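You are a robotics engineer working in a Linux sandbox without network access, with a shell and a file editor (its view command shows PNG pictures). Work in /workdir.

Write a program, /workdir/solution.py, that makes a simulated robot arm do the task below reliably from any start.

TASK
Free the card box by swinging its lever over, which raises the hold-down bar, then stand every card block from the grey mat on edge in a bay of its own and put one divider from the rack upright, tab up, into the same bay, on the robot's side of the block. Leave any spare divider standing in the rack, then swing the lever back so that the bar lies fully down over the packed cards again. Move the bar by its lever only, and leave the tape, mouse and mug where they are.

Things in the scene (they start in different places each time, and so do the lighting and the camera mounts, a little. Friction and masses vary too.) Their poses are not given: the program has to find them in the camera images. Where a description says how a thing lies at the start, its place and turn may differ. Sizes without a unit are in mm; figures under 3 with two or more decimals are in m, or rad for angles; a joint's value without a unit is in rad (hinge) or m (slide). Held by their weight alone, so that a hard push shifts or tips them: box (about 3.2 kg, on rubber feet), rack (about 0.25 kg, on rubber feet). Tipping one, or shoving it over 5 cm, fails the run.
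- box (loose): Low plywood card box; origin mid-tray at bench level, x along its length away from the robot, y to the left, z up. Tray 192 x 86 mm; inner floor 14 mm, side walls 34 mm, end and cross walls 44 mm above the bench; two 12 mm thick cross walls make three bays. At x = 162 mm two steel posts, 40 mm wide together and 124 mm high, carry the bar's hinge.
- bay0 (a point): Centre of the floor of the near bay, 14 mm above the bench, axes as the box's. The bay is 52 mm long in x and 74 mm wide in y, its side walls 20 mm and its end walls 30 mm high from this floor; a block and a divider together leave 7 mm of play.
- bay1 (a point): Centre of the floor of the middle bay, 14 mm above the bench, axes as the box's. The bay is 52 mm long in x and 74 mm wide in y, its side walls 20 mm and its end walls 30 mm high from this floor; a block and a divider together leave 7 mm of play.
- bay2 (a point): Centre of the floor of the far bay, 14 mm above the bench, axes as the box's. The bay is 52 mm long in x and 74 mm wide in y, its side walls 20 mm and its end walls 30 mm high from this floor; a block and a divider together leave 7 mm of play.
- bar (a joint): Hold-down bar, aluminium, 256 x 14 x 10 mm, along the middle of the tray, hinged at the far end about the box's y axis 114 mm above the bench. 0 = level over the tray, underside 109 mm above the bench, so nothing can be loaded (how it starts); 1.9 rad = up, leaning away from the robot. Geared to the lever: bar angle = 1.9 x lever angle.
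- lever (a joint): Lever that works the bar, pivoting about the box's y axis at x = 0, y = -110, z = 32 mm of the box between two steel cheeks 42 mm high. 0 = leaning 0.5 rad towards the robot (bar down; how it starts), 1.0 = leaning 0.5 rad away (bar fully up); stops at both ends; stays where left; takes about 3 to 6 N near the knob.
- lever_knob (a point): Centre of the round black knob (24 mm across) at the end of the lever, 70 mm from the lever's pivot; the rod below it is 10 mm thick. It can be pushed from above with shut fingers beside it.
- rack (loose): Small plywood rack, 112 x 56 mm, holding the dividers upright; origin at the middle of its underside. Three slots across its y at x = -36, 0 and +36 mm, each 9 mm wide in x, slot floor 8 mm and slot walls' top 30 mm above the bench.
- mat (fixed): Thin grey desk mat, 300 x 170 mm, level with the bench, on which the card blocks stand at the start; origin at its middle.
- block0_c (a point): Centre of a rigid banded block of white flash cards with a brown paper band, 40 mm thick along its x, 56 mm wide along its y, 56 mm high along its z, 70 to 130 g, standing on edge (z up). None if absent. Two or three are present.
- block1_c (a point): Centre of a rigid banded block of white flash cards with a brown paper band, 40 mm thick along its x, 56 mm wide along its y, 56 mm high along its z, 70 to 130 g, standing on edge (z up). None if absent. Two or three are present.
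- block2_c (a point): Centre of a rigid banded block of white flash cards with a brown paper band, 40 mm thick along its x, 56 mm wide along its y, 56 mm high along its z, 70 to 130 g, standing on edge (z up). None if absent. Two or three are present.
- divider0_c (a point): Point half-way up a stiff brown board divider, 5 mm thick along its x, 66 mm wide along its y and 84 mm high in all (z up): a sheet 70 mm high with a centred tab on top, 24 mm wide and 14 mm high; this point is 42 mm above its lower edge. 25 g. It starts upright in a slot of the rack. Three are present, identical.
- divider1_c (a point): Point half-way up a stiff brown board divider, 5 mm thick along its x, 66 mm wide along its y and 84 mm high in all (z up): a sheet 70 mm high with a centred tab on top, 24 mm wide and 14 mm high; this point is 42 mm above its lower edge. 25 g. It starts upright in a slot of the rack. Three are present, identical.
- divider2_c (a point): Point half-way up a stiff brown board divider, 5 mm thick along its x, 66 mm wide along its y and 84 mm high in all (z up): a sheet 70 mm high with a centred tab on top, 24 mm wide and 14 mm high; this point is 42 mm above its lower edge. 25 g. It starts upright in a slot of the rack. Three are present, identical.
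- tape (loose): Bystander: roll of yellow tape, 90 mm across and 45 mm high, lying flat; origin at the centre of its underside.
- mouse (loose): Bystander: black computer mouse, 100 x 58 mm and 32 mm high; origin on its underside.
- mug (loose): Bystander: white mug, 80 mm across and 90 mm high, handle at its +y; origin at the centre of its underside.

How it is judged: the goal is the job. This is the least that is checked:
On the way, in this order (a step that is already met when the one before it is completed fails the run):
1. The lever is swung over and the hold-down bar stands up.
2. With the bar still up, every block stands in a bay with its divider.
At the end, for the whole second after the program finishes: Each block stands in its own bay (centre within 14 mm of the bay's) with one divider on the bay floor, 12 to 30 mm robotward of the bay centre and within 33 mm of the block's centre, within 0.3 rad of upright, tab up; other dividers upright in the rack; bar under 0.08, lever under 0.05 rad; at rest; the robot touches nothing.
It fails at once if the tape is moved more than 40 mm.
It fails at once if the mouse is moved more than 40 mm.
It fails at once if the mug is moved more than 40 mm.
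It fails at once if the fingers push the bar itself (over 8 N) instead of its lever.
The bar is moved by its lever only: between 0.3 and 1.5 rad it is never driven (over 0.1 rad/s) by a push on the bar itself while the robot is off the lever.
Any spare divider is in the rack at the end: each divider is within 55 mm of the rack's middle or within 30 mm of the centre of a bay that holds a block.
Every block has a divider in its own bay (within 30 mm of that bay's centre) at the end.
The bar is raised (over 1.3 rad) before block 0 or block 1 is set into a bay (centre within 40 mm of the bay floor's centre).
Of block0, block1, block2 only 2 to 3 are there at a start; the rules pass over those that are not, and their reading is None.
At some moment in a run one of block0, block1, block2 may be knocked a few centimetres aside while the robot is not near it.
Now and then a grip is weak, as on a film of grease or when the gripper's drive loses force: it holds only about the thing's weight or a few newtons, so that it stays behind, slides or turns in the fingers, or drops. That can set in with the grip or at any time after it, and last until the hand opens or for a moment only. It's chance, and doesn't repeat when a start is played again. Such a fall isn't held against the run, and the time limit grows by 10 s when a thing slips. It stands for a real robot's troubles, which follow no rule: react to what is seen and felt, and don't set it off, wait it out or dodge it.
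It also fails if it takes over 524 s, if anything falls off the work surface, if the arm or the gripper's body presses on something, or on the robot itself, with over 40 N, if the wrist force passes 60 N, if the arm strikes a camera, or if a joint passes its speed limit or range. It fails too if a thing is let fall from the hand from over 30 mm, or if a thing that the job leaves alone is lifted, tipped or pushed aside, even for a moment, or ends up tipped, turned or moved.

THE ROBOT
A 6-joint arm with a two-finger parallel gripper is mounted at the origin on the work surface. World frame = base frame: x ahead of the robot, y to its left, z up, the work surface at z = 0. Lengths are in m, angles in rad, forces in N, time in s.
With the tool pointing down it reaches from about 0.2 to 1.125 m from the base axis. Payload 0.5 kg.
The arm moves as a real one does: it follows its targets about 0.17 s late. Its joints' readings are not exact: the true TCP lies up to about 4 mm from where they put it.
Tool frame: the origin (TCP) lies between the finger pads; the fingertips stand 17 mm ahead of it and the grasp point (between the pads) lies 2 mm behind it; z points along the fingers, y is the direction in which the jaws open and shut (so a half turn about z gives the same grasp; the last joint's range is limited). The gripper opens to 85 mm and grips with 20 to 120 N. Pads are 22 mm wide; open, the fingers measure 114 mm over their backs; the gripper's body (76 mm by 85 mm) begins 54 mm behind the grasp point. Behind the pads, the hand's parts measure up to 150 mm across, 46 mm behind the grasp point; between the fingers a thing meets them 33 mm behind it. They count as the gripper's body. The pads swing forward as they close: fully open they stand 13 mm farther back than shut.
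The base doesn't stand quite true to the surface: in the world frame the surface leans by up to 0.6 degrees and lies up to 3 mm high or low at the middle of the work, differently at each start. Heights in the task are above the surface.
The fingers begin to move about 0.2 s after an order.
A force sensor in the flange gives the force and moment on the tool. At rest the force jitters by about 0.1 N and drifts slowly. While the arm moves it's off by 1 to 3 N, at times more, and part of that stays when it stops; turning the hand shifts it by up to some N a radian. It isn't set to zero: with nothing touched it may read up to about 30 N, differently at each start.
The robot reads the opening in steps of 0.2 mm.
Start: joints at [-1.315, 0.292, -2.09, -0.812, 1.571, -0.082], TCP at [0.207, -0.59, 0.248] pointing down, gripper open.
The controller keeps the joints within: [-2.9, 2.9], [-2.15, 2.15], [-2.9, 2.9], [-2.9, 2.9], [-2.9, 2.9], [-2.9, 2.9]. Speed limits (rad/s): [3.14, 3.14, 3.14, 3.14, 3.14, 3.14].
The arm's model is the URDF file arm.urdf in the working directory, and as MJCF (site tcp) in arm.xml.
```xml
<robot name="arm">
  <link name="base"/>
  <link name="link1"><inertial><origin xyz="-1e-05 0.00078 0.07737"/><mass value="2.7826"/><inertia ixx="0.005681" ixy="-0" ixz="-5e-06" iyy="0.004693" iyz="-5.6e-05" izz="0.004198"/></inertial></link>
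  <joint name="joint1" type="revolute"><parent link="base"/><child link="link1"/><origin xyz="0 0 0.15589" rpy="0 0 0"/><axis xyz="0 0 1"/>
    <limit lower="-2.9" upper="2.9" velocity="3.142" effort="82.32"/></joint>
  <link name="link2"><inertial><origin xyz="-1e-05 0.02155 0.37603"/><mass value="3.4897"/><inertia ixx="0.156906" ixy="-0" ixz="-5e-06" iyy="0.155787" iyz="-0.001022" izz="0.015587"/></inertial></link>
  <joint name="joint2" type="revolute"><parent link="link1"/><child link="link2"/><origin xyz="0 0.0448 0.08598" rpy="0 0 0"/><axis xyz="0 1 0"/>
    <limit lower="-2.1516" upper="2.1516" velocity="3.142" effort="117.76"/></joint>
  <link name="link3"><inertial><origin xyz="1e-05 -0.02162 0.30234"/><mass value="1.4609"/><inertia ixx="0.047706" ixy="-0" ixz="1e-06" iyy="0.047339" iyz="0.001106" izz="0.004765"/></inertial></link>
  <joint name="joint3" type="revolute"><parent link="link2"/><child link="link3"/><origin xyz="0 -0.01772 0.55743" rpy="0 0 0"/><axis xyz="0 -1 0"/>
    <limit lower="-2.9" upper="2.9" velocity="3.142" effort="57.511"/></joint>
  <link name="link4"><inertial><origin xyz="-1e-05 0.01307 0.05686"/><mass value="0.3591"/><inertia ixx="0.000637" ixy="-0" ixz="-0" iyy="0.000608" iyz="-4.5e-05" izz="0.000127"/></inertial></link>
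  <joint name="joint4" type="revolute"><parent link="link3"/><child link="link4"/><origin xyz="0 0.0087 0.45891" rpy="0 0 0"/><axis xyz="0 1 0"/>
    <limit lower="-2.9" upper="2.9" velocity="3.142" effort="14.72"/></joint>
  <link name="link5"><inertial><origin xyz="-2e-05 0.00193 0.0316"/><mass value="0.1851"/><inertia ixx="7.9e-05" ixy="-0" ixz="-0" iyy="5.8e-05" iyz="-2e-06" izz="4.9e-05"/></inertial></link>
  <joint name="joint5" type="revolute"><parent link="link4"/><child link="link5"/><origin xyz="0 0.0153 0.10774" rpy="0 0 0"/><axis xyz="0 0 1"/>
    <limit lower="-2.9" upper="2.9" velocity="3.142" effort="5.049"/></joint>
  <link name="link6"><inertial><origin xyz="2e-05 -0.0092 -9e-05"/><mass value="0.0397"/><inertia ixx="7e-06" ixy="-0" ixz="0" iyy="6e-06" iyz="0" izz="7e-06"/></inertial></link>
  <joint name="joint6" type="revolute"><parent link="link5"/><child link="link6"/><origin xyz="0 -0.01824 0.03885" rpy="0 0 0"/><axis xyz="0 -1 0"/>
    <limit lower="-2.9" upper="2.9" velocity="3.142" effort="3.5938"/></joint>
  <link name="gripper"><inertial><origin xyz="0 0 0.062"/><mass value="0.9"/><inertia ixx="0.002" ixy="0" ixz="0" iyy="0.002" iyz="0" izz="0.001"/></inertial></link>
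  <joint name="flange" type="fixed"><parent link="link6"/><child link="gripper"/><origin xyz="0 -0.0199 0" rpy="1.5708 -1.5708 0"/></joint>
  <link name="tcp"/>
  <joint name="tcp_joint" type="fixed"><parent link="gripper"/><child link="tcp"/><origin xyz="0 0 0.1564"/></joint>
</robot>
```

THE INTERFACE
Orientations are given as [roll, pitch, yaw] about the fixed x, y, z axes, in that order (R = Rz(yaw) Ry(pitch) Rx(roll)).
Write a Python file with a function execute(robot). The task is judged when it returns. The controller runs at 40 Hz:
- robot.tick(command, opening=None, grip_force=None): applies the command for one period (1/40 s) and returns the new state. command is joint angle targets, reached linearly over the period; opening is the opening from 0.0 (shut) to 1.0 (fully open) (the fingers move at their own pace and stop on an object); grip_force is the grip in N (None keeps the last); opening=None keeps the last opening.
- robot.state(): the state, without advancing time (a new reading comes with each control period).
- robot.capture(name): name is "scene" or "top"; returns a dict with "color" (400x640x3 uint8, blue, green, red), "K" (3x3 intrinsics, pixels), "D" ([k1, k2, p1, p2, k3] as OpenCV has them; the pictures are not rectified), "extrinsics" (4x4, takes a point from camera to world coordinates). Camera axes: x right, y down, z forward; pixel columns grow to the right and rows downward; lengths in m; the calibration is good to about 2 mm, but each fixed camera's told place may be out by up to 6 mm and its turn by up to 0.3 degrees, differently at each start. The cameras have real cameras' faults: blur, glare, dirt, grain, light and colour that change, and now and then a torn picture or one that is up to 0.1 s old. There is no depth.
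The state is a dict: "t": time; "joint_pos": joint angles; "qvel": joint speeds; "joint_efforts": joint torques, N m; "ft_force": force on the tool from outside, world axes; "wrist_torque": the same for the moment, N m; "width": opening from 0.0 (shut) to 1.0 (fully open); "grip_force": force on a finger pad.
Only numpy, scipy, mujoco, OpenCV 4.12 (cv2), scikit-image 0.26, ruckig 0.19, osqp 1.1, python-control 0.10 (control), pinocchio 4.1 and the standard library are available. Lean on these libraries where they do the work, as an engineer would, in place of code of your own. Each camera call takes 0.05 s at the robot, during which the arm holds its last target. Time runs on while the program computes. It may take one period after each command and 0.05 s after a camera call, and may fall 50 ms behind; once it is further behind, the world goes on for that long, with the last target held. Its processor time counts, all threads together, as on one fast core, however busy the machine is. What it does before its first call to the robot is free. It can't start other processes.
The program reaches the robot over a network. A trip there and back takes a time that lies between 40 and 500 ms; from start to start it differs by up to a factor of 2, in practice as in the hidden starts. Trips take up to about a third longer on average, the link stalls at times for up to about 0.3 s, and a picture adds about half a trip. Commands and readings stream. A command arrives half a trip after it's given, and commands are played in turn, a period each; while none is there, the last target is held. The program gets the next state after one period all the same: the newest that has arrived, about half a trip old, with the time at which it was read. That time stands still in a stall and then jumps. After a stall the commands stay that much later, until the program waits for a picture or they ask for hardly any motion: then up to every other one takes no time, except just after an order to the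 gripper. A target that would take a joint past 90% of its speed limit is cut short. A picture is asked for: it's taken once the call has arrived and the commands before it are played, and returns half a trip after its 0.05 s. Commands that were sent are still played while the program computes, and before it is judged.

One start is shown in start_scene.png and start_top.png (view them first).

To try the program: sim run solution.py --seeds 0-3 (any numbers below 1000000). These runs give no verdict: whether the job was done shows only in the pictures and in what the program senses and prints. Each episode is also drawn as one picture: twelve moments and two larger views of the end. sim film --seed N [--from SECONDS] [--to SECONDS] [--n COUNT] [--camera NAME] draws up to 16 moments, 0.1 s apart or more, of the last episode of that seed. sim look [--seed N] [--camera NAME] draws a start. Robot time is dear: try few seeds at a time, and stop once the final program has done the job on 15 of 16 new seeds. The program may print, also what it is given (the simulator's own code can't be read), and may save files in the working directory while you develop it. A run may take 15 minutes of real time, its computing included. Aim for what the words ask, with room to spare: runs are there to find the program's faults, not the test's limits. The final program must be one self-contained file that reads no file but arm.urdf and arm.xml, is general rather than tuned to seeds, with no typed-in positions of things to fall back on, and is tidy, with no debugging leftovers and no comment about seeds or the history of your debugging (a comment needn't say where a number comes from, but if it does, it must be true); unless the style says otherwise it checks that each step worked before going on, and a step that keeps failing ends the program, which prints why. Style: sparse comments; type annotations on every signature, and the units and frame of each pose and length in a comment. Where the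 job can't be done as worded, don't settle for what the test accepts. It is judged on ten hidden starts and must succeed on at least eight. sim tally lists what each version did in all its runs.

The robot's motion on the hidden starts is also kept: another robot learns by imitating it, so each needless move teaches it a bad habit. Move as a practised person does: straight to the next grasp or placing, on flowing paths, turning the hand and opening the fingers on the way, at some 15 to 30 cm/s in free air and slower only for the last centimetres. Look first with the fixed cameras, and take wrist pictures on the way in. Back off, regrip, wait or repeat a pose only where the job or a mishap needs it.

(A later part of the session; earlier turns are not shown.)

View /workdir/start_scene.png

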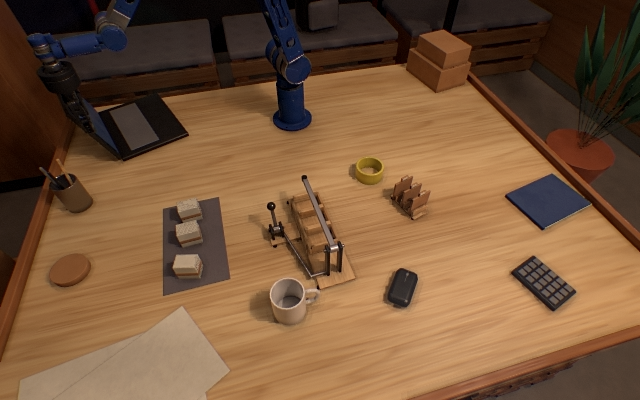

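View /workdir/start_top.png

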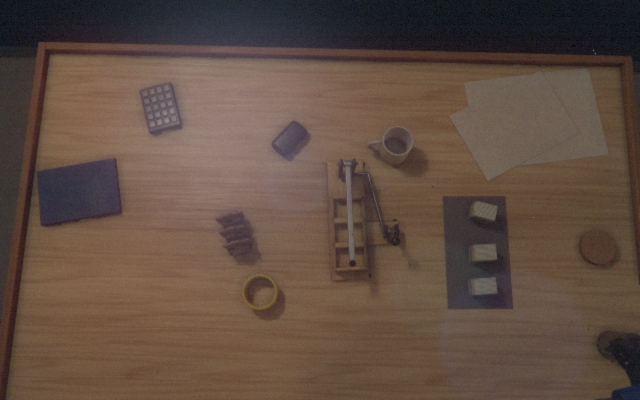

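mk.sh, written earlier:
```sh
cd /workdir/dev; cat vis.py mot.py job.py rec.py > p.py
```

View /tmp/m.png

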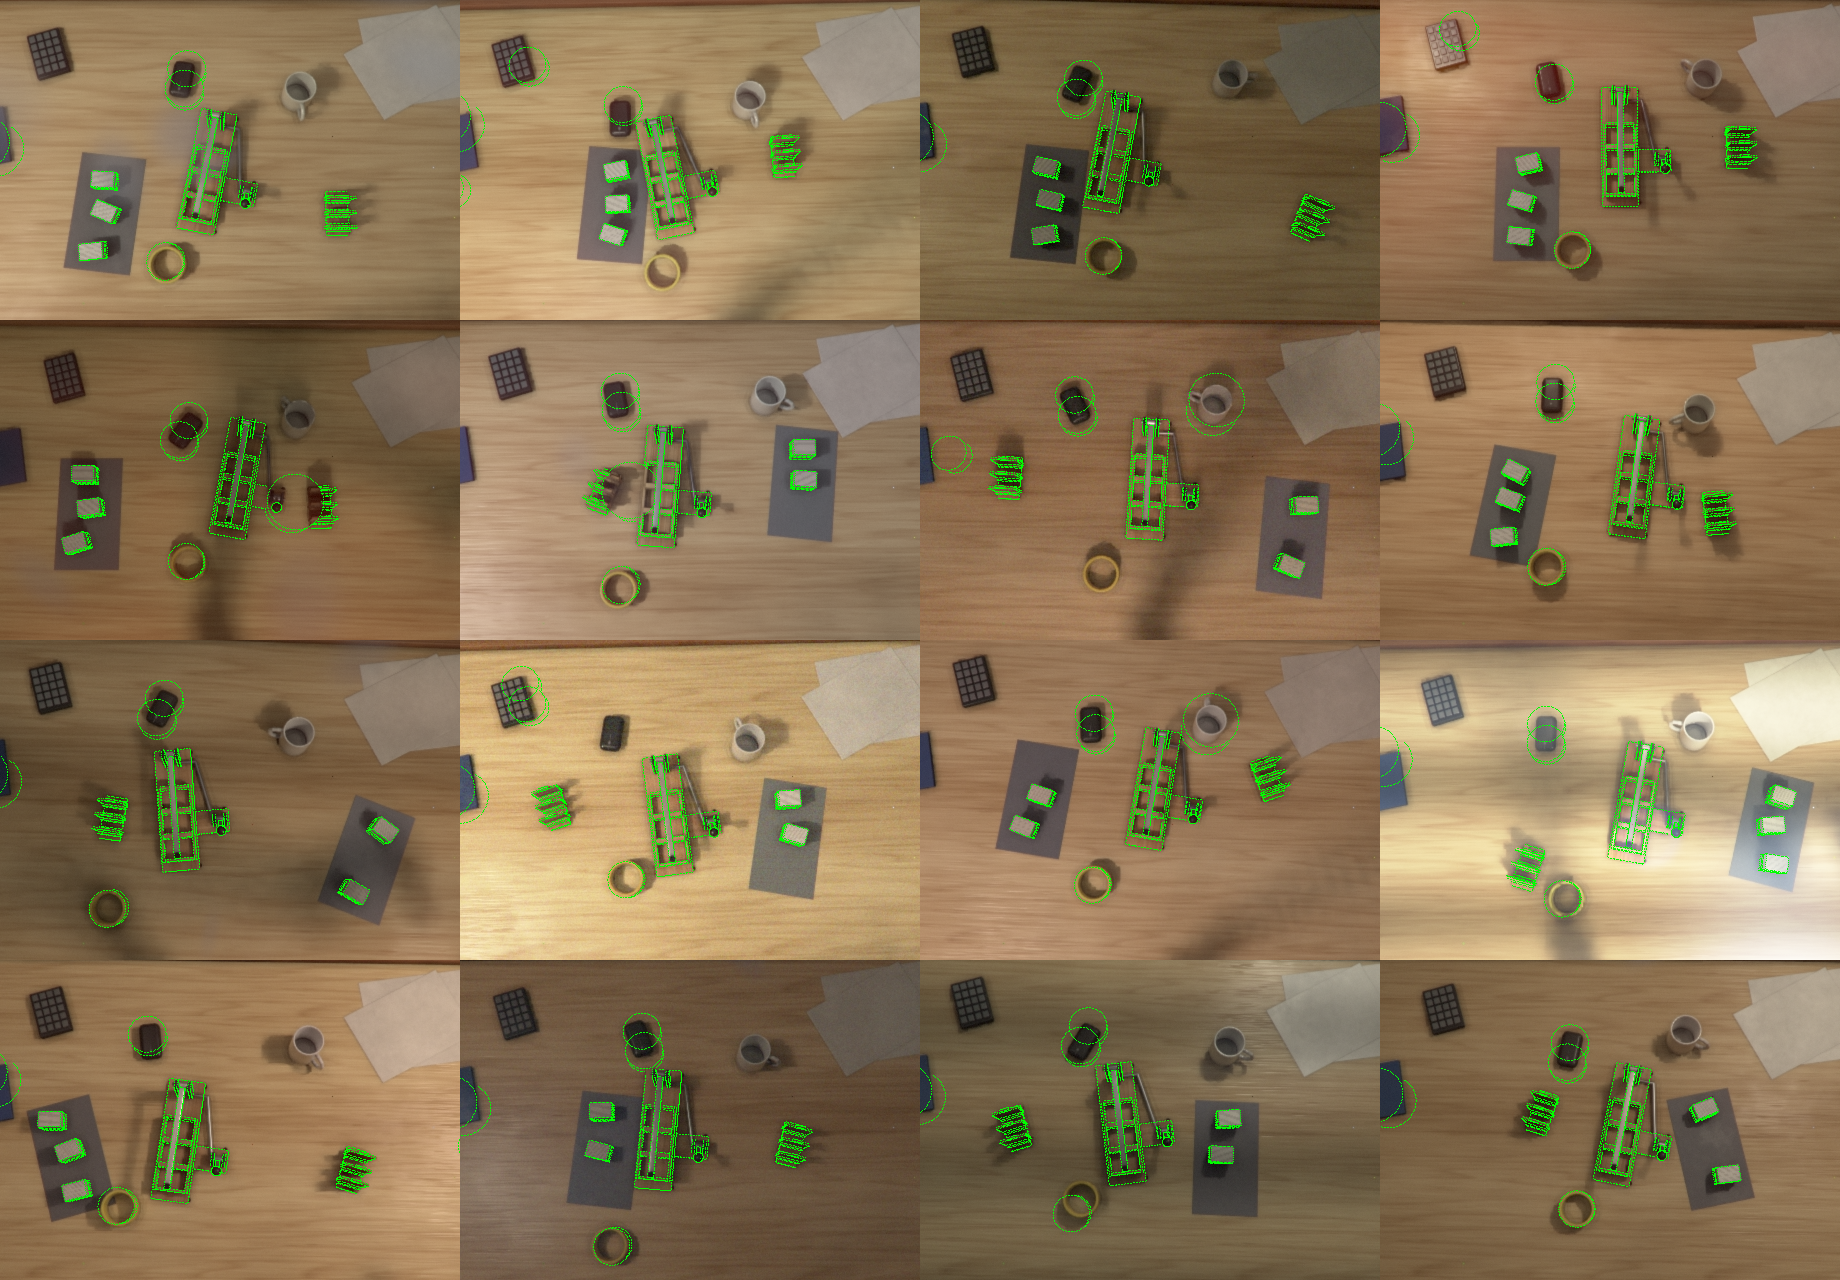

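```bash
cd /workdir/dev; cat > ed.py <<'E'
class F:
    def __init__(s,n): s.n=n; s.s=open(n).read()
    def sub(s,a,b):
        assert a in s.s,a
        s.s=s.s.replace(a,b); return s
    def between(s,a,b,new):
        i=s.s.index(a); j=s.s.index(b,i) if b else len(s.s); s.s=s.s[:i]+new+s.s[j:]; return s
    def save(s): open(s.n,'w').write(s.s)
E
python - <<'E'
from ed import F
f=F('vis.py')
f.between('    for total, yaw in zip(totals','    return [pose((GRID_X','''    for total, yaw in zip(totals, yaws):
        turn = pose(yaw=yaw)[:2, :2]
        for height, segments in lines.items():
            responses: dict[float, Array] = {}
            for x0, y0, x1, y1 in segments:
                twice = 2 * (math.atan2(y1 - y0, x1 - x0) + yaw)
                if twice not in responses:
                    responses[twice] = np.pad(-math.cos(twice) * tensor[height][0] - math.sin(twice) * tensor[height][1], pad)
                points = np.linspace((x0, y0), (x1, y1), max(2, round(math.hypot(x1 - x0, y1 - y0) / 14)))
                for i, j in np.rint(points @ turn.T * MM / CELL).astype(int) + pad:
                    total += responses[twice][i:i + shape[0], j:j + shape[1]]
''')
f.sub('import itertools\n','import itertools\nimport math\n').sub(', mm, along its axes.',' in mm.')
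f.between('def find_blocks',None,'''def paleness(views: Sequence[View], block: Array) -> float:
    """By how much a block's place is brighter in blue than the ground around it (log)."""
    turn = np.linspace(0, 2 * np.pi, 24, endpoint=False)
    points = block[:3, 3] * [1, 1, 1.9] + np.c_[np.cos(turn), np.sin(turn), 0 * turn] * np.array([12, 60])[:, None, None] * MM
    inner, outer = np.mean([np.median(view.sample(view.project(points))[..., 0], axis=1) for view in views], 0)
    return float(inner - outer)


def find_blocks(views: Sequence[View], allowed: Array, blockers: Sequence[Part], count: int) -> list[Fit]:
    """Candidates for standing blocks, best first."""
    found: list[Fit] = []
    for x, y in blobs(views, (1, 0, 0), 50 * MM, 48 * MM, allowed, count):
        found.append(max((fit(views, BLOCK, pose((x, y, 28 * MM), yaw), flat(6 * MM, 0.2), blockers)
                          for yaw in np.arange(-1.5, 1.5, 0.5)), key=lambda f: f.quality))
    found.sort(key=lambda f: -f.quality)
    return [f for i, f in enumerate(found) if all(distance(f.frame, g.frame) > 38 * MM for g in found[:i])]


def find_bystanders(views: Sequence[View], allowed: Array) -> list[Part]:
    """Keep-out cylinders, bench frame: the mug with its handle and the tape by their rims, and dark things like the mouse."""
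    found = []
    turn = np.linspace(0, 2 * np.pi, 17)
    for radii, height, keep_out in (((35, 40), 90, 68), ((38, 45), 45, 48)):
        rims = [radius * np.c_[np.cos(turn), np.sin(turn)] for radius in radii]
        chords = [(*a, *b) for rim in rims for a, b in zip(rim, rim[1:])]
        place = search(views, {height: chords}, np.zeros(1), 1, allowed)[0]
        found += placed([drum(keep_out, (0, height))], place)
        allowed = allowed & ~area(place, (-70, 70), (-70, 70))
    for x, y in blobs(views, (0, -1, 0), 20 * MM, 100 * MM, allowed, 2):
        found += placed([drum(55, (0, 32))], pose((x, y, 0)))
    return found
''')
f.sub('MUG, TAPE, MOUSE = [drum(40, (0, 90))], [drum(45, (0, 45))], [drum(50, (0, 32))]\n','').save()
F('job.py').sub("(-70, 70)), fixtures)","(-70, 70)))").sub("[(p.frame[:2,3]*1e3).round() for p in self.bystanders]","[round(paleness(views,f.frame),2) for f in blocks]").save()
E
sh mk.sh; OMP_NUM_THREADS=1 python t10.py | sed 's/array//g'
```

View /tmp/m.png

```text
survey [0.6, 0.52, 0.78, 1.35, 0.43, 1.09, 0.95, 0.8, 0.27] [0.48, 0.43, 0.44, 0.1]
0 3 2.51
survey [0.58, 0.51, 0.94, 1.09, 0.5, 1.06, 1.06, 0.91, 0.56] [0.42, 0.53, 0.33, 0.45]
1 3 2.23
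survey [0.7, 0.58, 1.0, 1.29, 0.37, 1.03, 1.03, 0.92, 0.19] [0.5, 0.47, 0.44, 0.43]
2 3 2.29
survey [0.6, 0.78, 0.6, 0.97, 0.46, 1.05, 0.94, 0.82, 0.27] [0.47, 0.51, 0.42, -0.16]
3 3 2.23
survey [0.85, 0.72, 0.96, 1.28, 0.57, 0.93, 0.91, 0.83] [0.53, 0.51, 0.44]
4 3 2.43
survey [0.58, 0.67, 0.75, 1.16, 0.41, 0.88, 0.83, 0.36, 0.23] [0.4, 0.47, 0.12, -0.07]
5 2 2.45
survey [0.72, 0.62, 0.68, 0.7, 0.38, 0.86, 0.8, 0.19, 0.13] [0.32, 0.36, 0.12, 0.2]
6 2 2.9
survey [0.65, 0.7, 1.0, 1.21, 0.46, 1.11, 1.05, 1.03, 0.4] [0.43, 0.48, 0.46, 0.05]
7 3 2.85
survey [0.52, 0.64, 0.82, 0.88, 0.4, 0.84, 0.66, 0.1, 0.06] [0.48, 0.23, 0.06, 0.06]
8 2 3.05
survey [0.58, 0.51, 1.06, 1.19, 0.41, 0.93, 0.93, 0.24, 0.08] [0.52, 0.45, -0.02, 0.11]
9 2 2.05
survey [0.77, 0.58, 1.18, 1.37, 0.5, 1.1, 1.1, 0.19, 0.08] [0.49, 0.33, 0.16, 0.05]
10 2 2.11
survey [0.84, 0.53, 0.98, 1.1, 0.49, 0.96, 0.96, 0.67, 0.07] [0.54, 0.43, 0.11, 0.19]
11 3 2.13
survey [0.5, 0.71, 0.96, 1.25, 0.4, 1.07, 0.97, 0.94, 0.27] [0.48, 0.59, 0.53, -0.03]
12 3 2.31
survey [0.72, 0.55, 0.82, 0.86, 0.35, 0.97, 0.93, 0.29, 0.26] [0.28, 0.35, 0.03, 0.02]
13 2 2.04
survey [0.4, 0.65, 0.8, 1.17, 0.26, 1.16, 1.06, 0.24, 0.2] [0.51, 0.54, 0.13, 0.11]
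14 2 2.07
survey [0.66, 0.66, 0.93, 1.24, 0.42, 1.28, 1.05, 0.41, 0.25] [0.51, 0.49, 0.03, 0.11]
15 2 2.16
```

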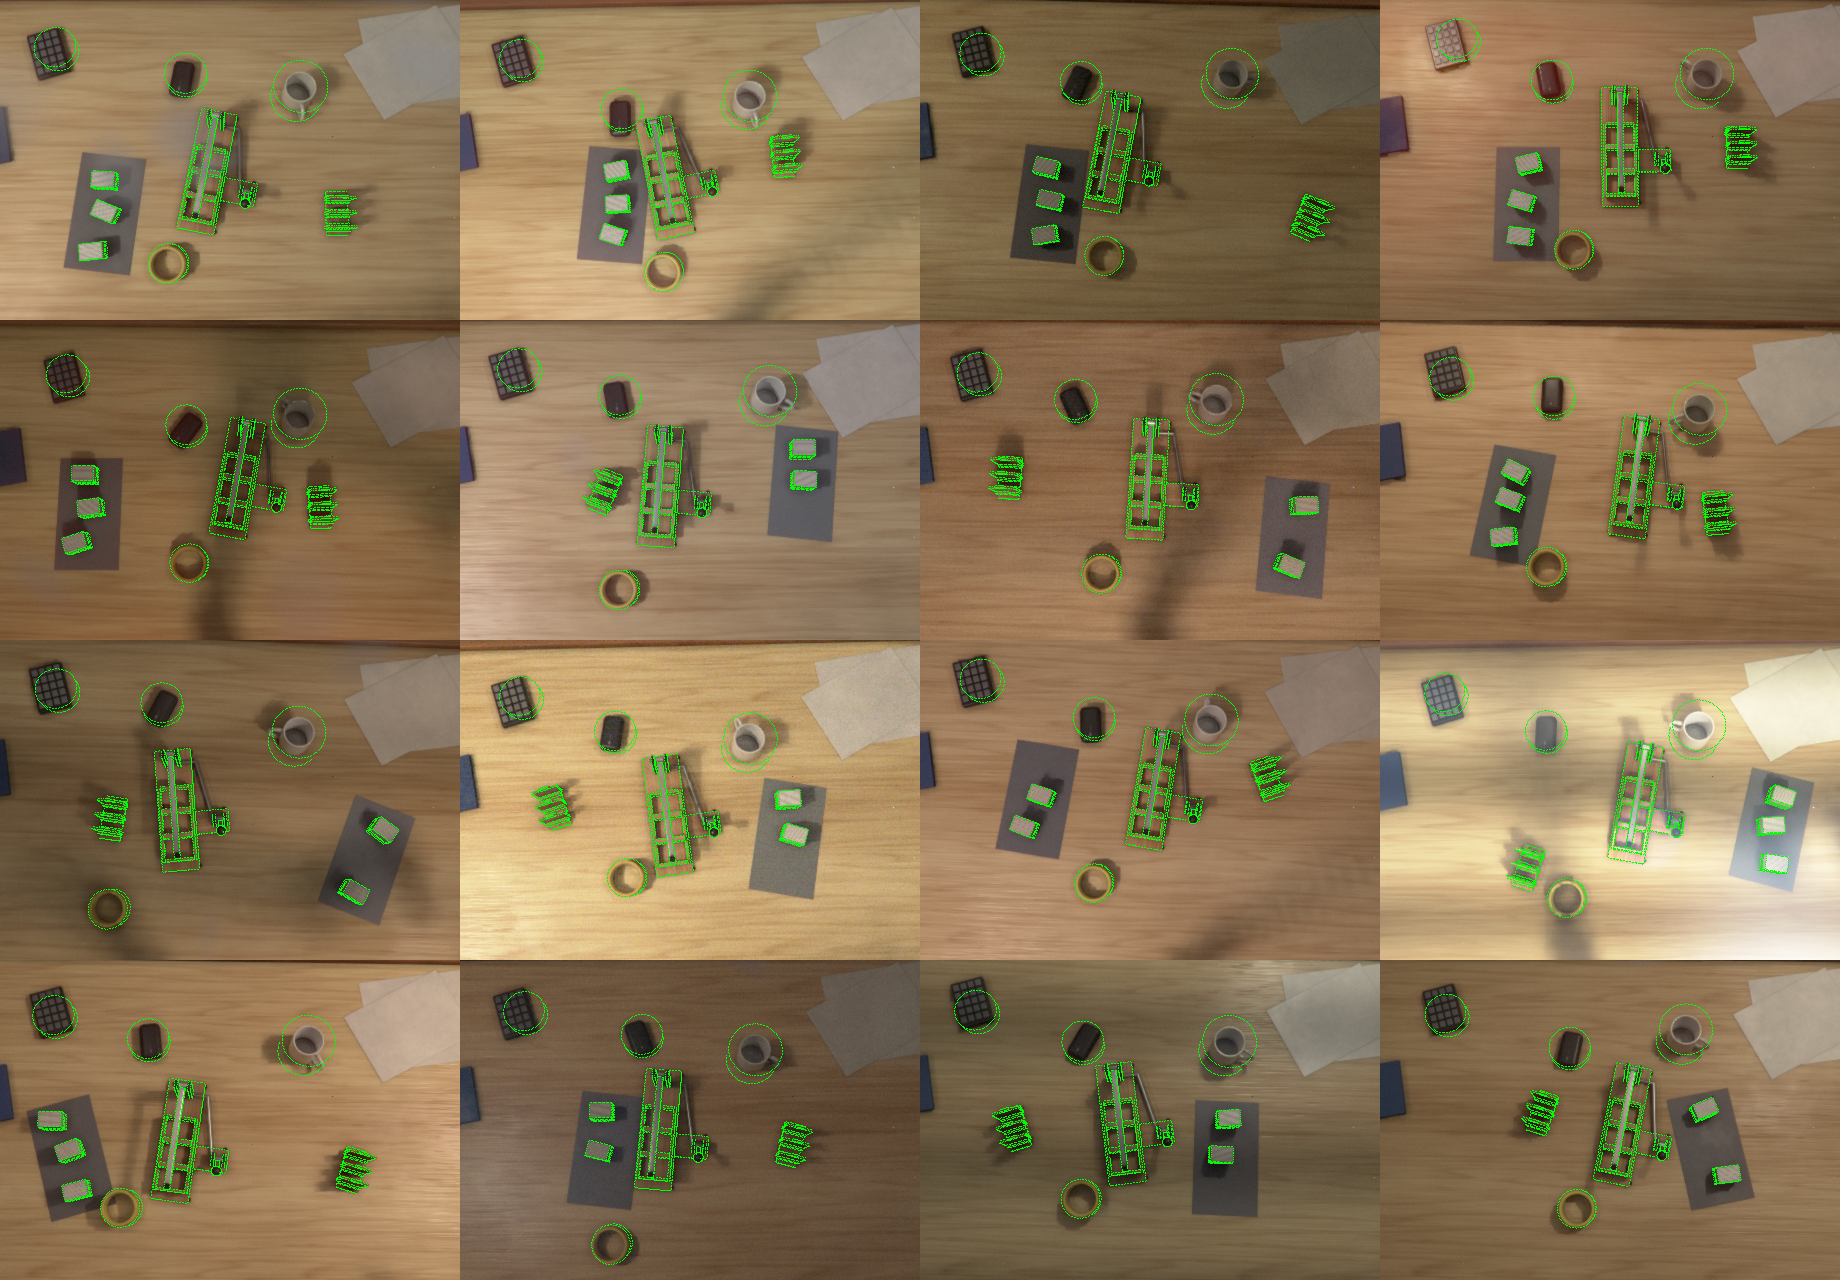

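```bash
cd /workdir/dev; python - <<'E'
from ed import F
f=F('vis.py').between('def paleness','def find_blocks','').sub("for yaw in np.arange(-1.5, 1.5, 0.5)), key=lambda f: f.quality))\n    found.sort(key=lambda f: -f.quality)","for yaw in np.arange(-1.5, 1.5, 0.5)), key=lambda f: f.score))\n    found.sort(key=lambda f: -f.score)").save()
f=F('job.py').sub("[round(paleness(views,f.frame),2) for f in blocks]","[round(f.score/blocks[0].score,2) for f in blocks]").sub("(-170, 170), (-105, 105)), fixtures, 4)","(-150, 150), (-70, 70)), fixtures, 4)").sub("if f.quality > 0.55]","if f.score > 0.48 * blocks[0].score]")
f.between("        ways += [Way(hand) for hand in over]","\n    def swing","        return ways + [Way(hand, gap=gap) for hand in (*over, goal)]\n").save()
E
sh mk.sh; OMP_NUM_THREADS=1 python t10.py | grep survey | cut -d']' -f2; cd ..; sim run dev/p.py --seeds 1-2
```

```text
 [1.0, 0.86, 0.74, 0.12
 [1.0, 0.99, 0.84, 0.27
 [1.0, 0.99, 0.87, 0.22
 [1.0, 0.89, 0.79, 0.23
 [1.0, 1.0, 0.87
 [1.0, 0.94, 0.26, 0.16
 [1.0, 0.94, 0.23, 0.15
 [1.0, 0.95, 0.91, 0.34
 [1.0, 0.77, 0.17, 0.07
 [1.0, 0.99, 0.26, 0.26
 [1.0, 0.91, 0.25, 0.11
 [1.0, 0.99, 0.69, 0.11
 [1.0, 0.92, 0.91, 0.26
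 [1.0, 0.98, 0.27, 0.14
 [1.0, 0.91, 0.12, 0.11
 [1.0, 0.81, 0.29, 0.17
seed 1: ran (51.7 s, 2.19 s of it while the program computed)
  peaks (forces smoothed over 0.04 s; joint_speed as a share of its limit): {'wrist_N': 57.57, 'joint_speed': 0.41}
  printed:
    3.1 survey [0.58, 0.51, 0.94, 1.09, 0.5, 1.06, 1.06, 0.91, 0.47] [1.0, 0.99, 0.84, 0.27]
    7.2 hand 1.0 [0.3 1.9 5. ]
    13.1 bar 0.24 1.004
    13.1 track 0.79 17 0.4
    13.1 track 0.79 25 0.1
    13.1 track 0.65 19 0.1
    14.9 grip block 39.4 23
    17.2   held block 10.7 25 [ 0.   0.  -2.1] 0.001
    17.2   held block 11.5 25 [-0.   0.6 -2.9] -0.014
    19.9   lower False [-6.4 -2.  10.8] [-1.7 -0.7  2.3]
    22.7 bar 0.28 1.001
    22.7 track 0.79 26 0.3
    22.7 track 0.72 19 0.4
    24.5 grip block 39.4 21
    27.0   held block 11.2 25 [-0.   0.2  2.3] -0.001
    27.0   held block 12.4 25 [0.  0.5 2.5] -0.02
    29.6   lower False [-3.6 -0.3  6.5] [-1.8 -1.1  4.4]
    32.6 bar 0.33 1.003
    32.6 track 0.65 26 0.6
    34.4 grip block 39.4 21
    37.0   held block 10.6 25 [-0.   1.1  3. ] -0.002
    37.0   held block 12.1 26 [-0.   1.5  3. ] -0.027
    39.6   lower False [-3.6  1.1  9.2] [-1.8 -1.1  5. ]
    43.4 rack 0.96 [ 0.8 -0.   0. ]
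    45.2 grip divider 4.4 25
    46.4 LOST divider [-3.1  1.2 69.9]
    46.4 the divider slipped from the fingers
    id d3c90a
seed 2: ran (101.34 s, 1.83 s of it while the program computed)
  peaks (forces smoothed over 0.04 s; joint_speed as a share of its limit): {'wrist_N': 42.1, 'joint_speed': 0.21}
  printed:
    3.1 survey [0.7, 0.58, 1.0, 1.29, 0.37, 1.03, 1.03, 0.92, 0.32] [1.0, 0.99, 0.87, 0.22]
    8.7 hand 1.03 [2.5 2.1 5.7]
    15.0 bar 0.33 0.995
    15.0 track 0.8 25 0.6
    15.0 track 0.75 25 0.6
    15.0 track 0.55 24 1.2
    17.0 grip block 39.4 22
    19.8   held block 16.7 22 [-0.  -0.   2.7] 0.003
    19.8   held block 19.4 24 [ 0.  -0.4  3.5] 0.013
    22.7   lower False [-3.6 -0.6  7.7] [-0.8  0.   4.7]
    26.0 bar 0.4 1.002
    26.0 track 0.7 26 0.3
    26.0 track 0.55 20 1.7
    28.2 grip block 39.4 21
    31.2   held block 16.8 24 [-0.  -0.4  2.6] 0.01
    31.2   held block 19.4 24 [0.  1.9 2.9] -0.044
    34.0   lower False [-3.1  0.7  7. ] [-1.1  0.1  4.3]
    37.6 bar 0.4 1.002
    37.6 track 0.52 26 0.1
    39.7 grip block 39.4 22
    42.7   held block 14.7 25 [0.  0.5 2.2] -0.003
    42.7   held block 16.6 25 [0.  0.6 3. ] -0.012
    45.7   lower False [-1.9 -1.5  6.1] [-1.3  1.2  3.8]
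    50.2 rack 0.55 [3.5 3.5 0. ]
    52.4 grip divider 4.4 25
    56.7   held divider 25.8 18 [-0.  -2.2 -0.5] -0.006
    56.7   held divider 29.2 20 [ 0.  -1.2 -0.1] -0.034
    60.6   lower False [-1.1 -0.8  5.7] [ 0.8 -0.1  2.6]
    65.2 rack 0.56 [-0.9  2.8  0. ]
    67.2 grip divider 4.4 25
    71.6   held divider 29.6 21 [ 0.  -0.7 -0.5] -0.001
    71.6   held divider 31.9 21 [-0.  -0.7 -0.8] -0.001
    75.4   lower False [-1.8  0.7  5.8] [ 0.5 -0.1  2.7]
    79.9 rack 0.54 [-1.4  2.   0. ]
    81.9 grip divider 4.4 24
    86.3   held divider 30.4 19 [ 0.  -1.4  0.6] -0.007
    86.3   held divider 34.7 21 [ 0.  -0.7  0.6] -0.024
    90.0   lower False [-3.4 -2.1  9.8] [1.2 0.1 3.8]
    99.5 bar 0.79 -0.005
    id 80a266
seed 1 drawn, picture: /workdir/pics/film_19_1.png
seed 2 drawn, picture: /workdir/pics/film_19_2.png
2 run
```

View /workdir/pics/film_19_2.png

View /workdir/pics/film_19_1.png

```bash
cd /workdir/dev; python pl.py d3c90a 6 48
```

View /tmp/pl.png

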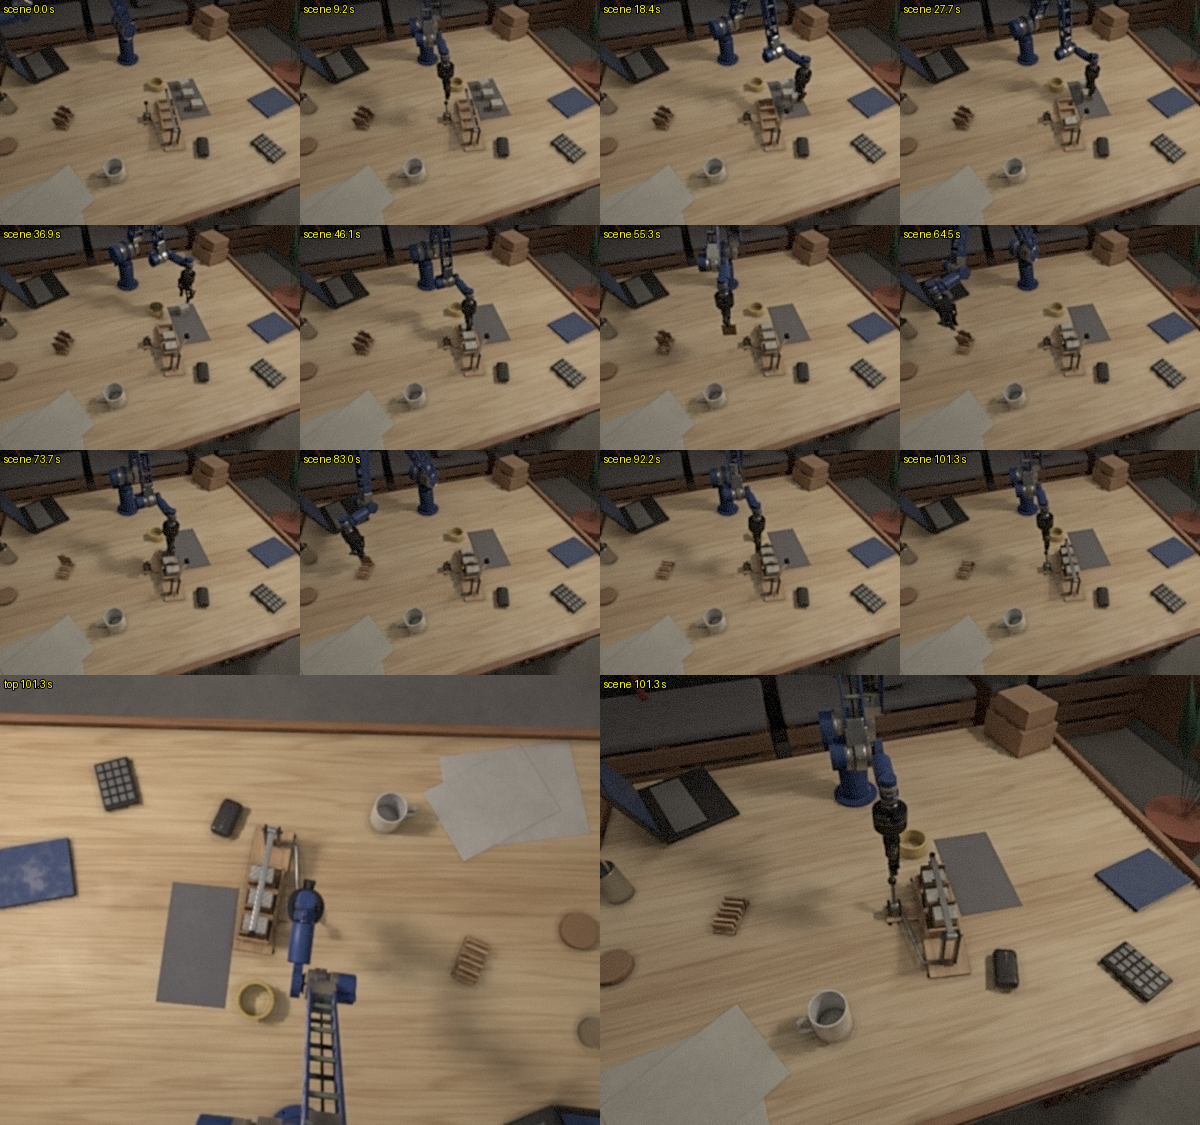

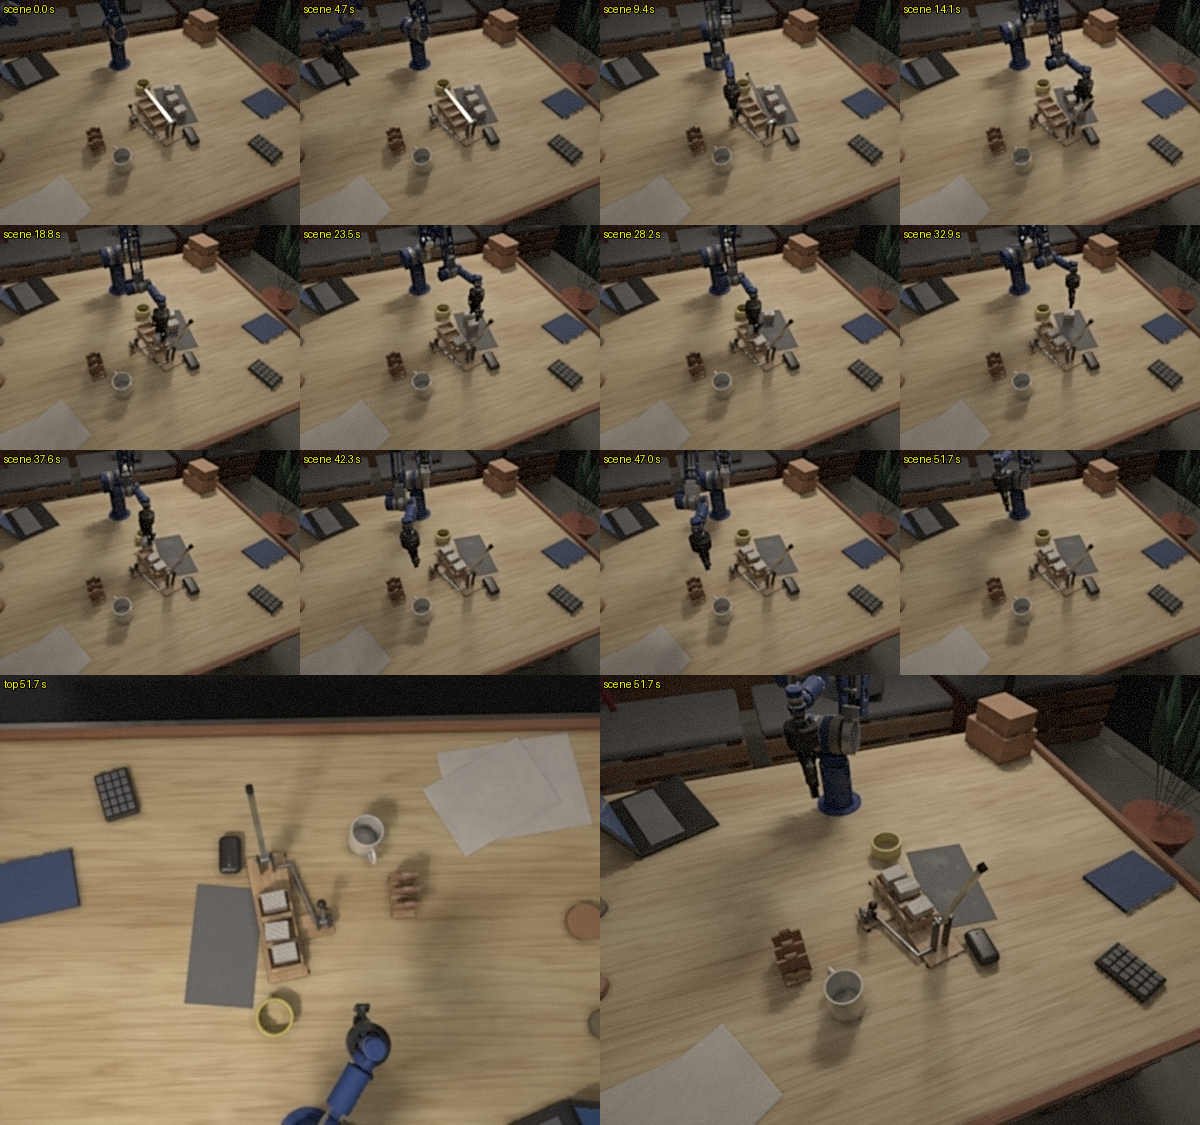

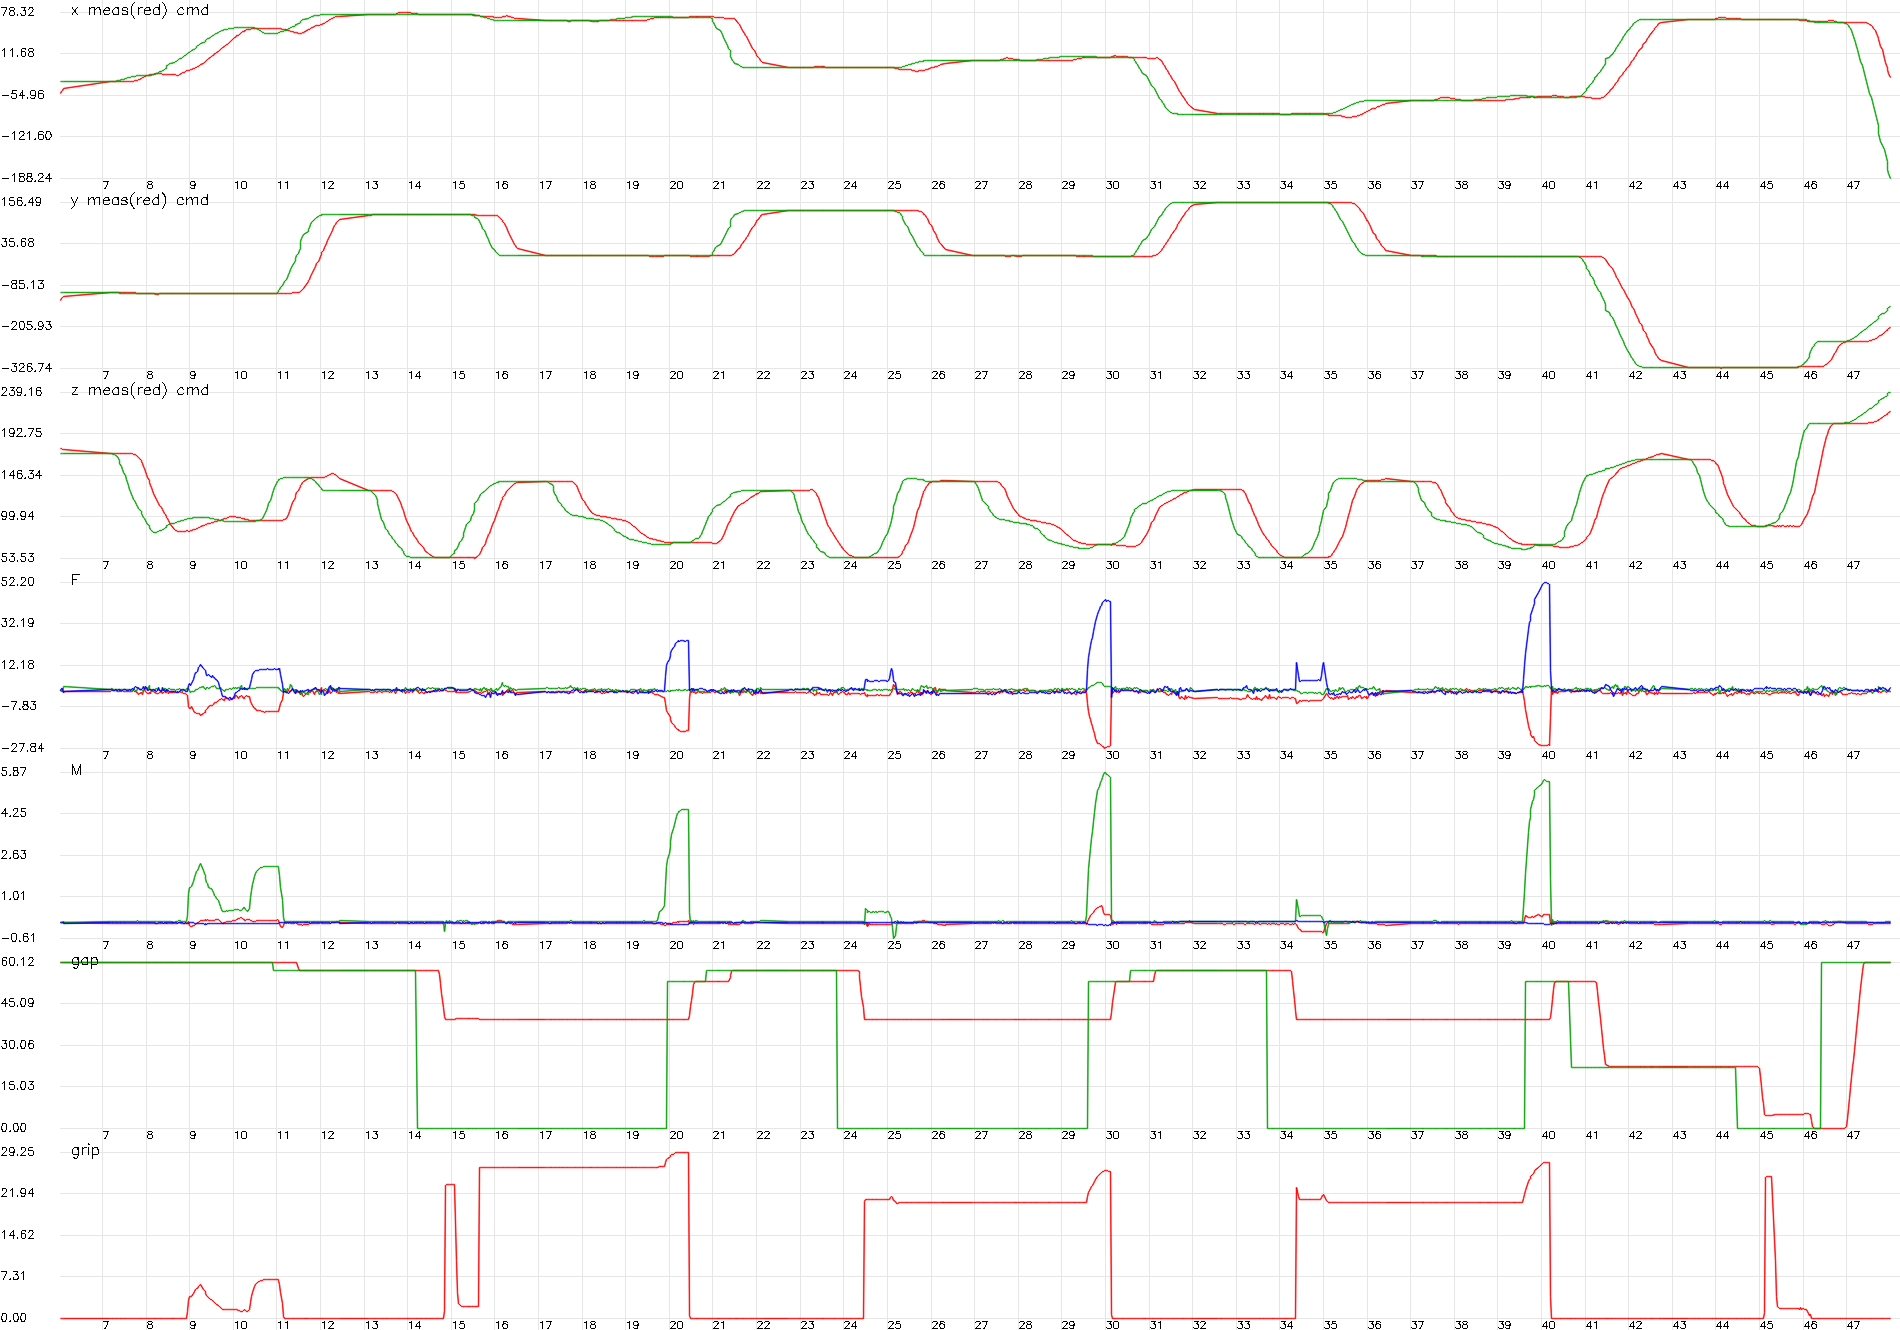

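```bash
cd /workdir/dev; cat > t11.py <<'E'
from pl import *
from p import *
np.set_printoptions(precision=1,suppress=True,linewidth=200)
for h in sys.argv[1:]:
    T,C,D=pickle.load(open(f'dev/data/r_{h}.pkl','rb'))
    class R:
        def state(s): return T[0][2]
    a=Arm(R()); a.bench=D['W']; B=D['B']
    P=lambda q: local(B,a.forward(q)[:3,3])*1e3
    for k,n,c in C[2:]:
        print('look',n,round(T[k][2]['t']-T[k-1][2]['t'],2),P(T[k][0]),[ (P(T[k+j][2]['joint_pos'])-P(T[k][0])) for j in (0,4,8) if k+j<len(T)])
    g=np.array([x[2]['grip_force'] for x in T]); op=np.array([x[1] for x in T])
    for k in np.where((g[1:]>15)&(g[:-1]<=15))[0]:
        print('grip',round(T[k][2]['t'],1),[(P(T[k+j][2]['joint_pos'])-P(T[k-5][0])) for j in (-4,0,2,6,12)])
E
python t11.py d3c90a 80a266 | sed 's/array//g'
```

```text
look scene 1.08 [ -32.9 -108.1  170. ] [([-0. ,  0. , -0.1]), ([-0. ,  0. , -0.1]), ([-0. ,  0. , -0.1])]
look top 1.08 [ -32.9 -108.1  170. ] [([-0. ,  0. , -0.1]), ([-0. ,  0. , -0.1]), ([-0. ,  0. , -0.1])]
look scene 0.68 [ 73.7 118.8 129. ] [([-0. , -0.2, -0. ]), ([-0. , -0.1, -0. ]), ([-0., -0., -0.])]
look scene 0.63 [ 64.   0. 139.] [([0.1, 0.2, 0. ]), ([0. , 0.1, 0. ]), ([0., 0., 0.])]
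look scene 0.6 [-11.3 131.  129. ] [([ 0.2, -0.2,  0.3]), ([ 0.2, -0.2,  0.2]), ([ 0.1, -0.1,  0.2])]
look scene 0.62 [  0.  -0. 139.] [([-0.3,  0.3,  0. ]), ([-0.2,  0.2, -0.1]), ([-0.1,  0. , -0.1])]
look scene 0.54 [-85.5 156.1 129. ] [([ 0.5, -0.1,  0.8]), ([ 0.3, -0. ,  0.8]), ([0.3, 0. , 0.8])]
look scene 0.58 [-64.   0. 139.] [([-0.5,  0.6,  0. ]), ([-0.3,  0.3, -0.1]), ([-0.2,  0.1, -0.1])]
look scene 0.62 [  66.6 -324.3  164. ] [([-0.1,  0.3, -0.1]), ([-0.1,  0.2, -0.1]), ([-0.1,  0.1, -0.1])]
look scene 1.16 [-266.1 -117.1  250. ] [([-0. , -0. , -0.1])]
look top 1.16 [-266.1 -117.1  250. ] [([-0. , -0. , -0.1])]
grip 14.8 [([ 0.1, -0. ,  0.2]), ([ 0.2, -0. ,  0.3]), ([0.4, 0. , 0.4]), ([0.4, 0. , 0.4]), ([0.4, 0. , 0.4])]
grip 15.6 [([ -0.7,   0.9, -50.3]), ([ -1.6,   0.8, -48. ]), ([ -1.9,   0.8, -44.6]), ([ -1.9,   0.8, -33.7]), ([ -2.9,   0.7, -16.5])]
grip 24.4 [([-0. , -0. ,  0.1]), ([ 0.1, -0. ,  0.1]), ([ 0.4, -0. ,  0.4]), ([0.4, 0. , 0.4]), ([0.4, 0. , 0.4])]
grip 34.4 [([ 0. , -0. ,  0.1]), ([ 0.1, -0. ,  0.2]), ([ 0.4, -0.1,  0.4]), ([ 0.4, -0.1,  0.4]), ([ 0.4, -0.1,  0.4])]
grip 45.1 [([0.1, 0. , 0.2]), ([ 0.2, -0. ,  0.3]), ([ 0.2, -0. ,  0.3]), ([ 0.2, -0. ,  0.3]), ([ 0.2, -0. ,  0.3])]
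look scene 1.68 [ -31.4 -107.5  170.7] [([-0.,  0., -0.]), ([-0.,  0., -0.]), ([-0.,  0., -0.])]
look top 1.68 [ -31.4 -107.5  170.7] [([-0.,  0., -0.]), ([-0.,  0., -0.]), ([-0.,  0., -0.])]
look scene 0.85 [-38.9 156.8 129. ] [([-0. , -0.1, -0.1]), ([-0. , -0.1, -0.1]), ([-0., -0., -0.])]
look scene 0.87 [ 64.   0. 139.] [([0. , 0.3, 1.5]), ([0.1, 0.2, 1.5]), ([0.2, 0.1, 1.5])]
look scene 0.83 [-120.1  130.1  129. ] [([ 0.2, -0.2,  0.1]), ([ 0.1, -0. ,  0.1]), ([ 0. , -0. ,  0.1])]
look scene 1.01 [  0.  -0. 139.] [([-0.1,  0. , -0.1]), ([-0.1,  0. , -0.1]), ([-0. , -0. , -0.1])]
look scene 0.92 [-208.8  124.3  129. ] [([ 0.2, -0.2, -0. ]), ([ 0.1, -0.1, -0. ]), ([ 0., -0., -0.])]
look scene 0.96 [-64.   0. 139.] [([-0.3,  0. , -0.1]), ([-0.2, -0. , -0.1]), ([-0.1, -0. , -0.1])]
look scene 0.83 [  -5.5 -547.7  164. ] [([-0. ,  0.5, -0.1]), ([ 0. ,  0.2, -0.1]), ([ 0. ,  0.2, -0.1])]
look scene 0.88 [ 45.7  -0.  166. ] [([ 0.8, -0. ,  0.6]), ([0.7, 0.1, 0.5]), ([0.7, 0.1, 0.5])]
look scene 0.97 [ -40.5 -539.5  164. ] [([ 0.2,  0.4, -0.1]), ([ 0.2,  0.4, -0.1]), ([ 0.1,  0.1, -0.1])]
look scene 0.91 [-18.6  -0.  166. ] [([ 0.9, -0.1,  0.6]), ([ 0.9, -0.1,  0.5]), ([0.7, 0.2, 0.4])]
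look scene 0.93 [ -75.6 -531.2  164. ] [([ 0.2,  0.4, -0.1]), ([ 0.2,  0.4, -0.1]), ([ 0.2,  0.4, -0.1])]
look scene 1.15 [-82.8  -0.  166. ] [([-0.2, -0.2, -0.2]), ([-0.2, -0.1, -0.2]), ([-0.2, -0.1, -0.2])]
look scene 1.76 [  33.6 -110.   165. ] [([-0. , -0. , -0.1]), ([-0. , -0. , -0.1]), ([-0. , -0. , -0.1])]
look top 1.76 [  33.6 -110.   165. ] [([-0. , -0. , -0.1]), ([-0. , -0. , -0.1]), ([-0. , -0. , -0.1])]
look scene 0.9 [ -33.6 -110.   165. ] [([-0.4,  0.9, -0.3])]
grip 16.9 [([-0.2,  0.2,  0.5]), ([0.4, 0.3, 0.5]), ([0.5, 0.3, 0.6]), ([0.5, 0.3, 0.6]), ([0.5, 0.3, 0.6])]
grip 28.1 [([-0.2,  0.1,  0.1]), ([-0.1,  0.2,  0.1]), ([0.2, 0.2, 0.4]), ([0.2, 0.2, 0.4]), ([0.2, 0.2, 0.4])]
grip 39.7 [([-0.1,  0.1,  0.1]), ([-0.1,  0.1,  0.1]), ([0.2, 0.3, 0.3]), ([0.2, 0.2, 0.3]), ([0.2, 0.3, 0.3])]
grip 52.3 [([-0.2, -0.2,  0.2]), ([-0.1, -0.3,  0.2]), ([ 0. , -0.3,  0.2]), ([ 0. , -0.3,  0.3]), ([ 0. , -0.3,  0.3])]
grip 67.2 [([-0.3, -0.5,  0.2]), ([-0.2, -0.5,  0.3]), ([-0.1, -0.5,  0.3]), ([-0.1, -0.5,  0.3]), ([-0.1, -0.5,  0.3])]
grip 81.8 [([-0.2, -0.5,  0.2]), ([-0.2, -0.5,  0.2]), ([-0.2, -0.5,  0.3]), ([-0.2, -0.5,  0.3]), ([-0.2, -0.5,  0.3])]
```

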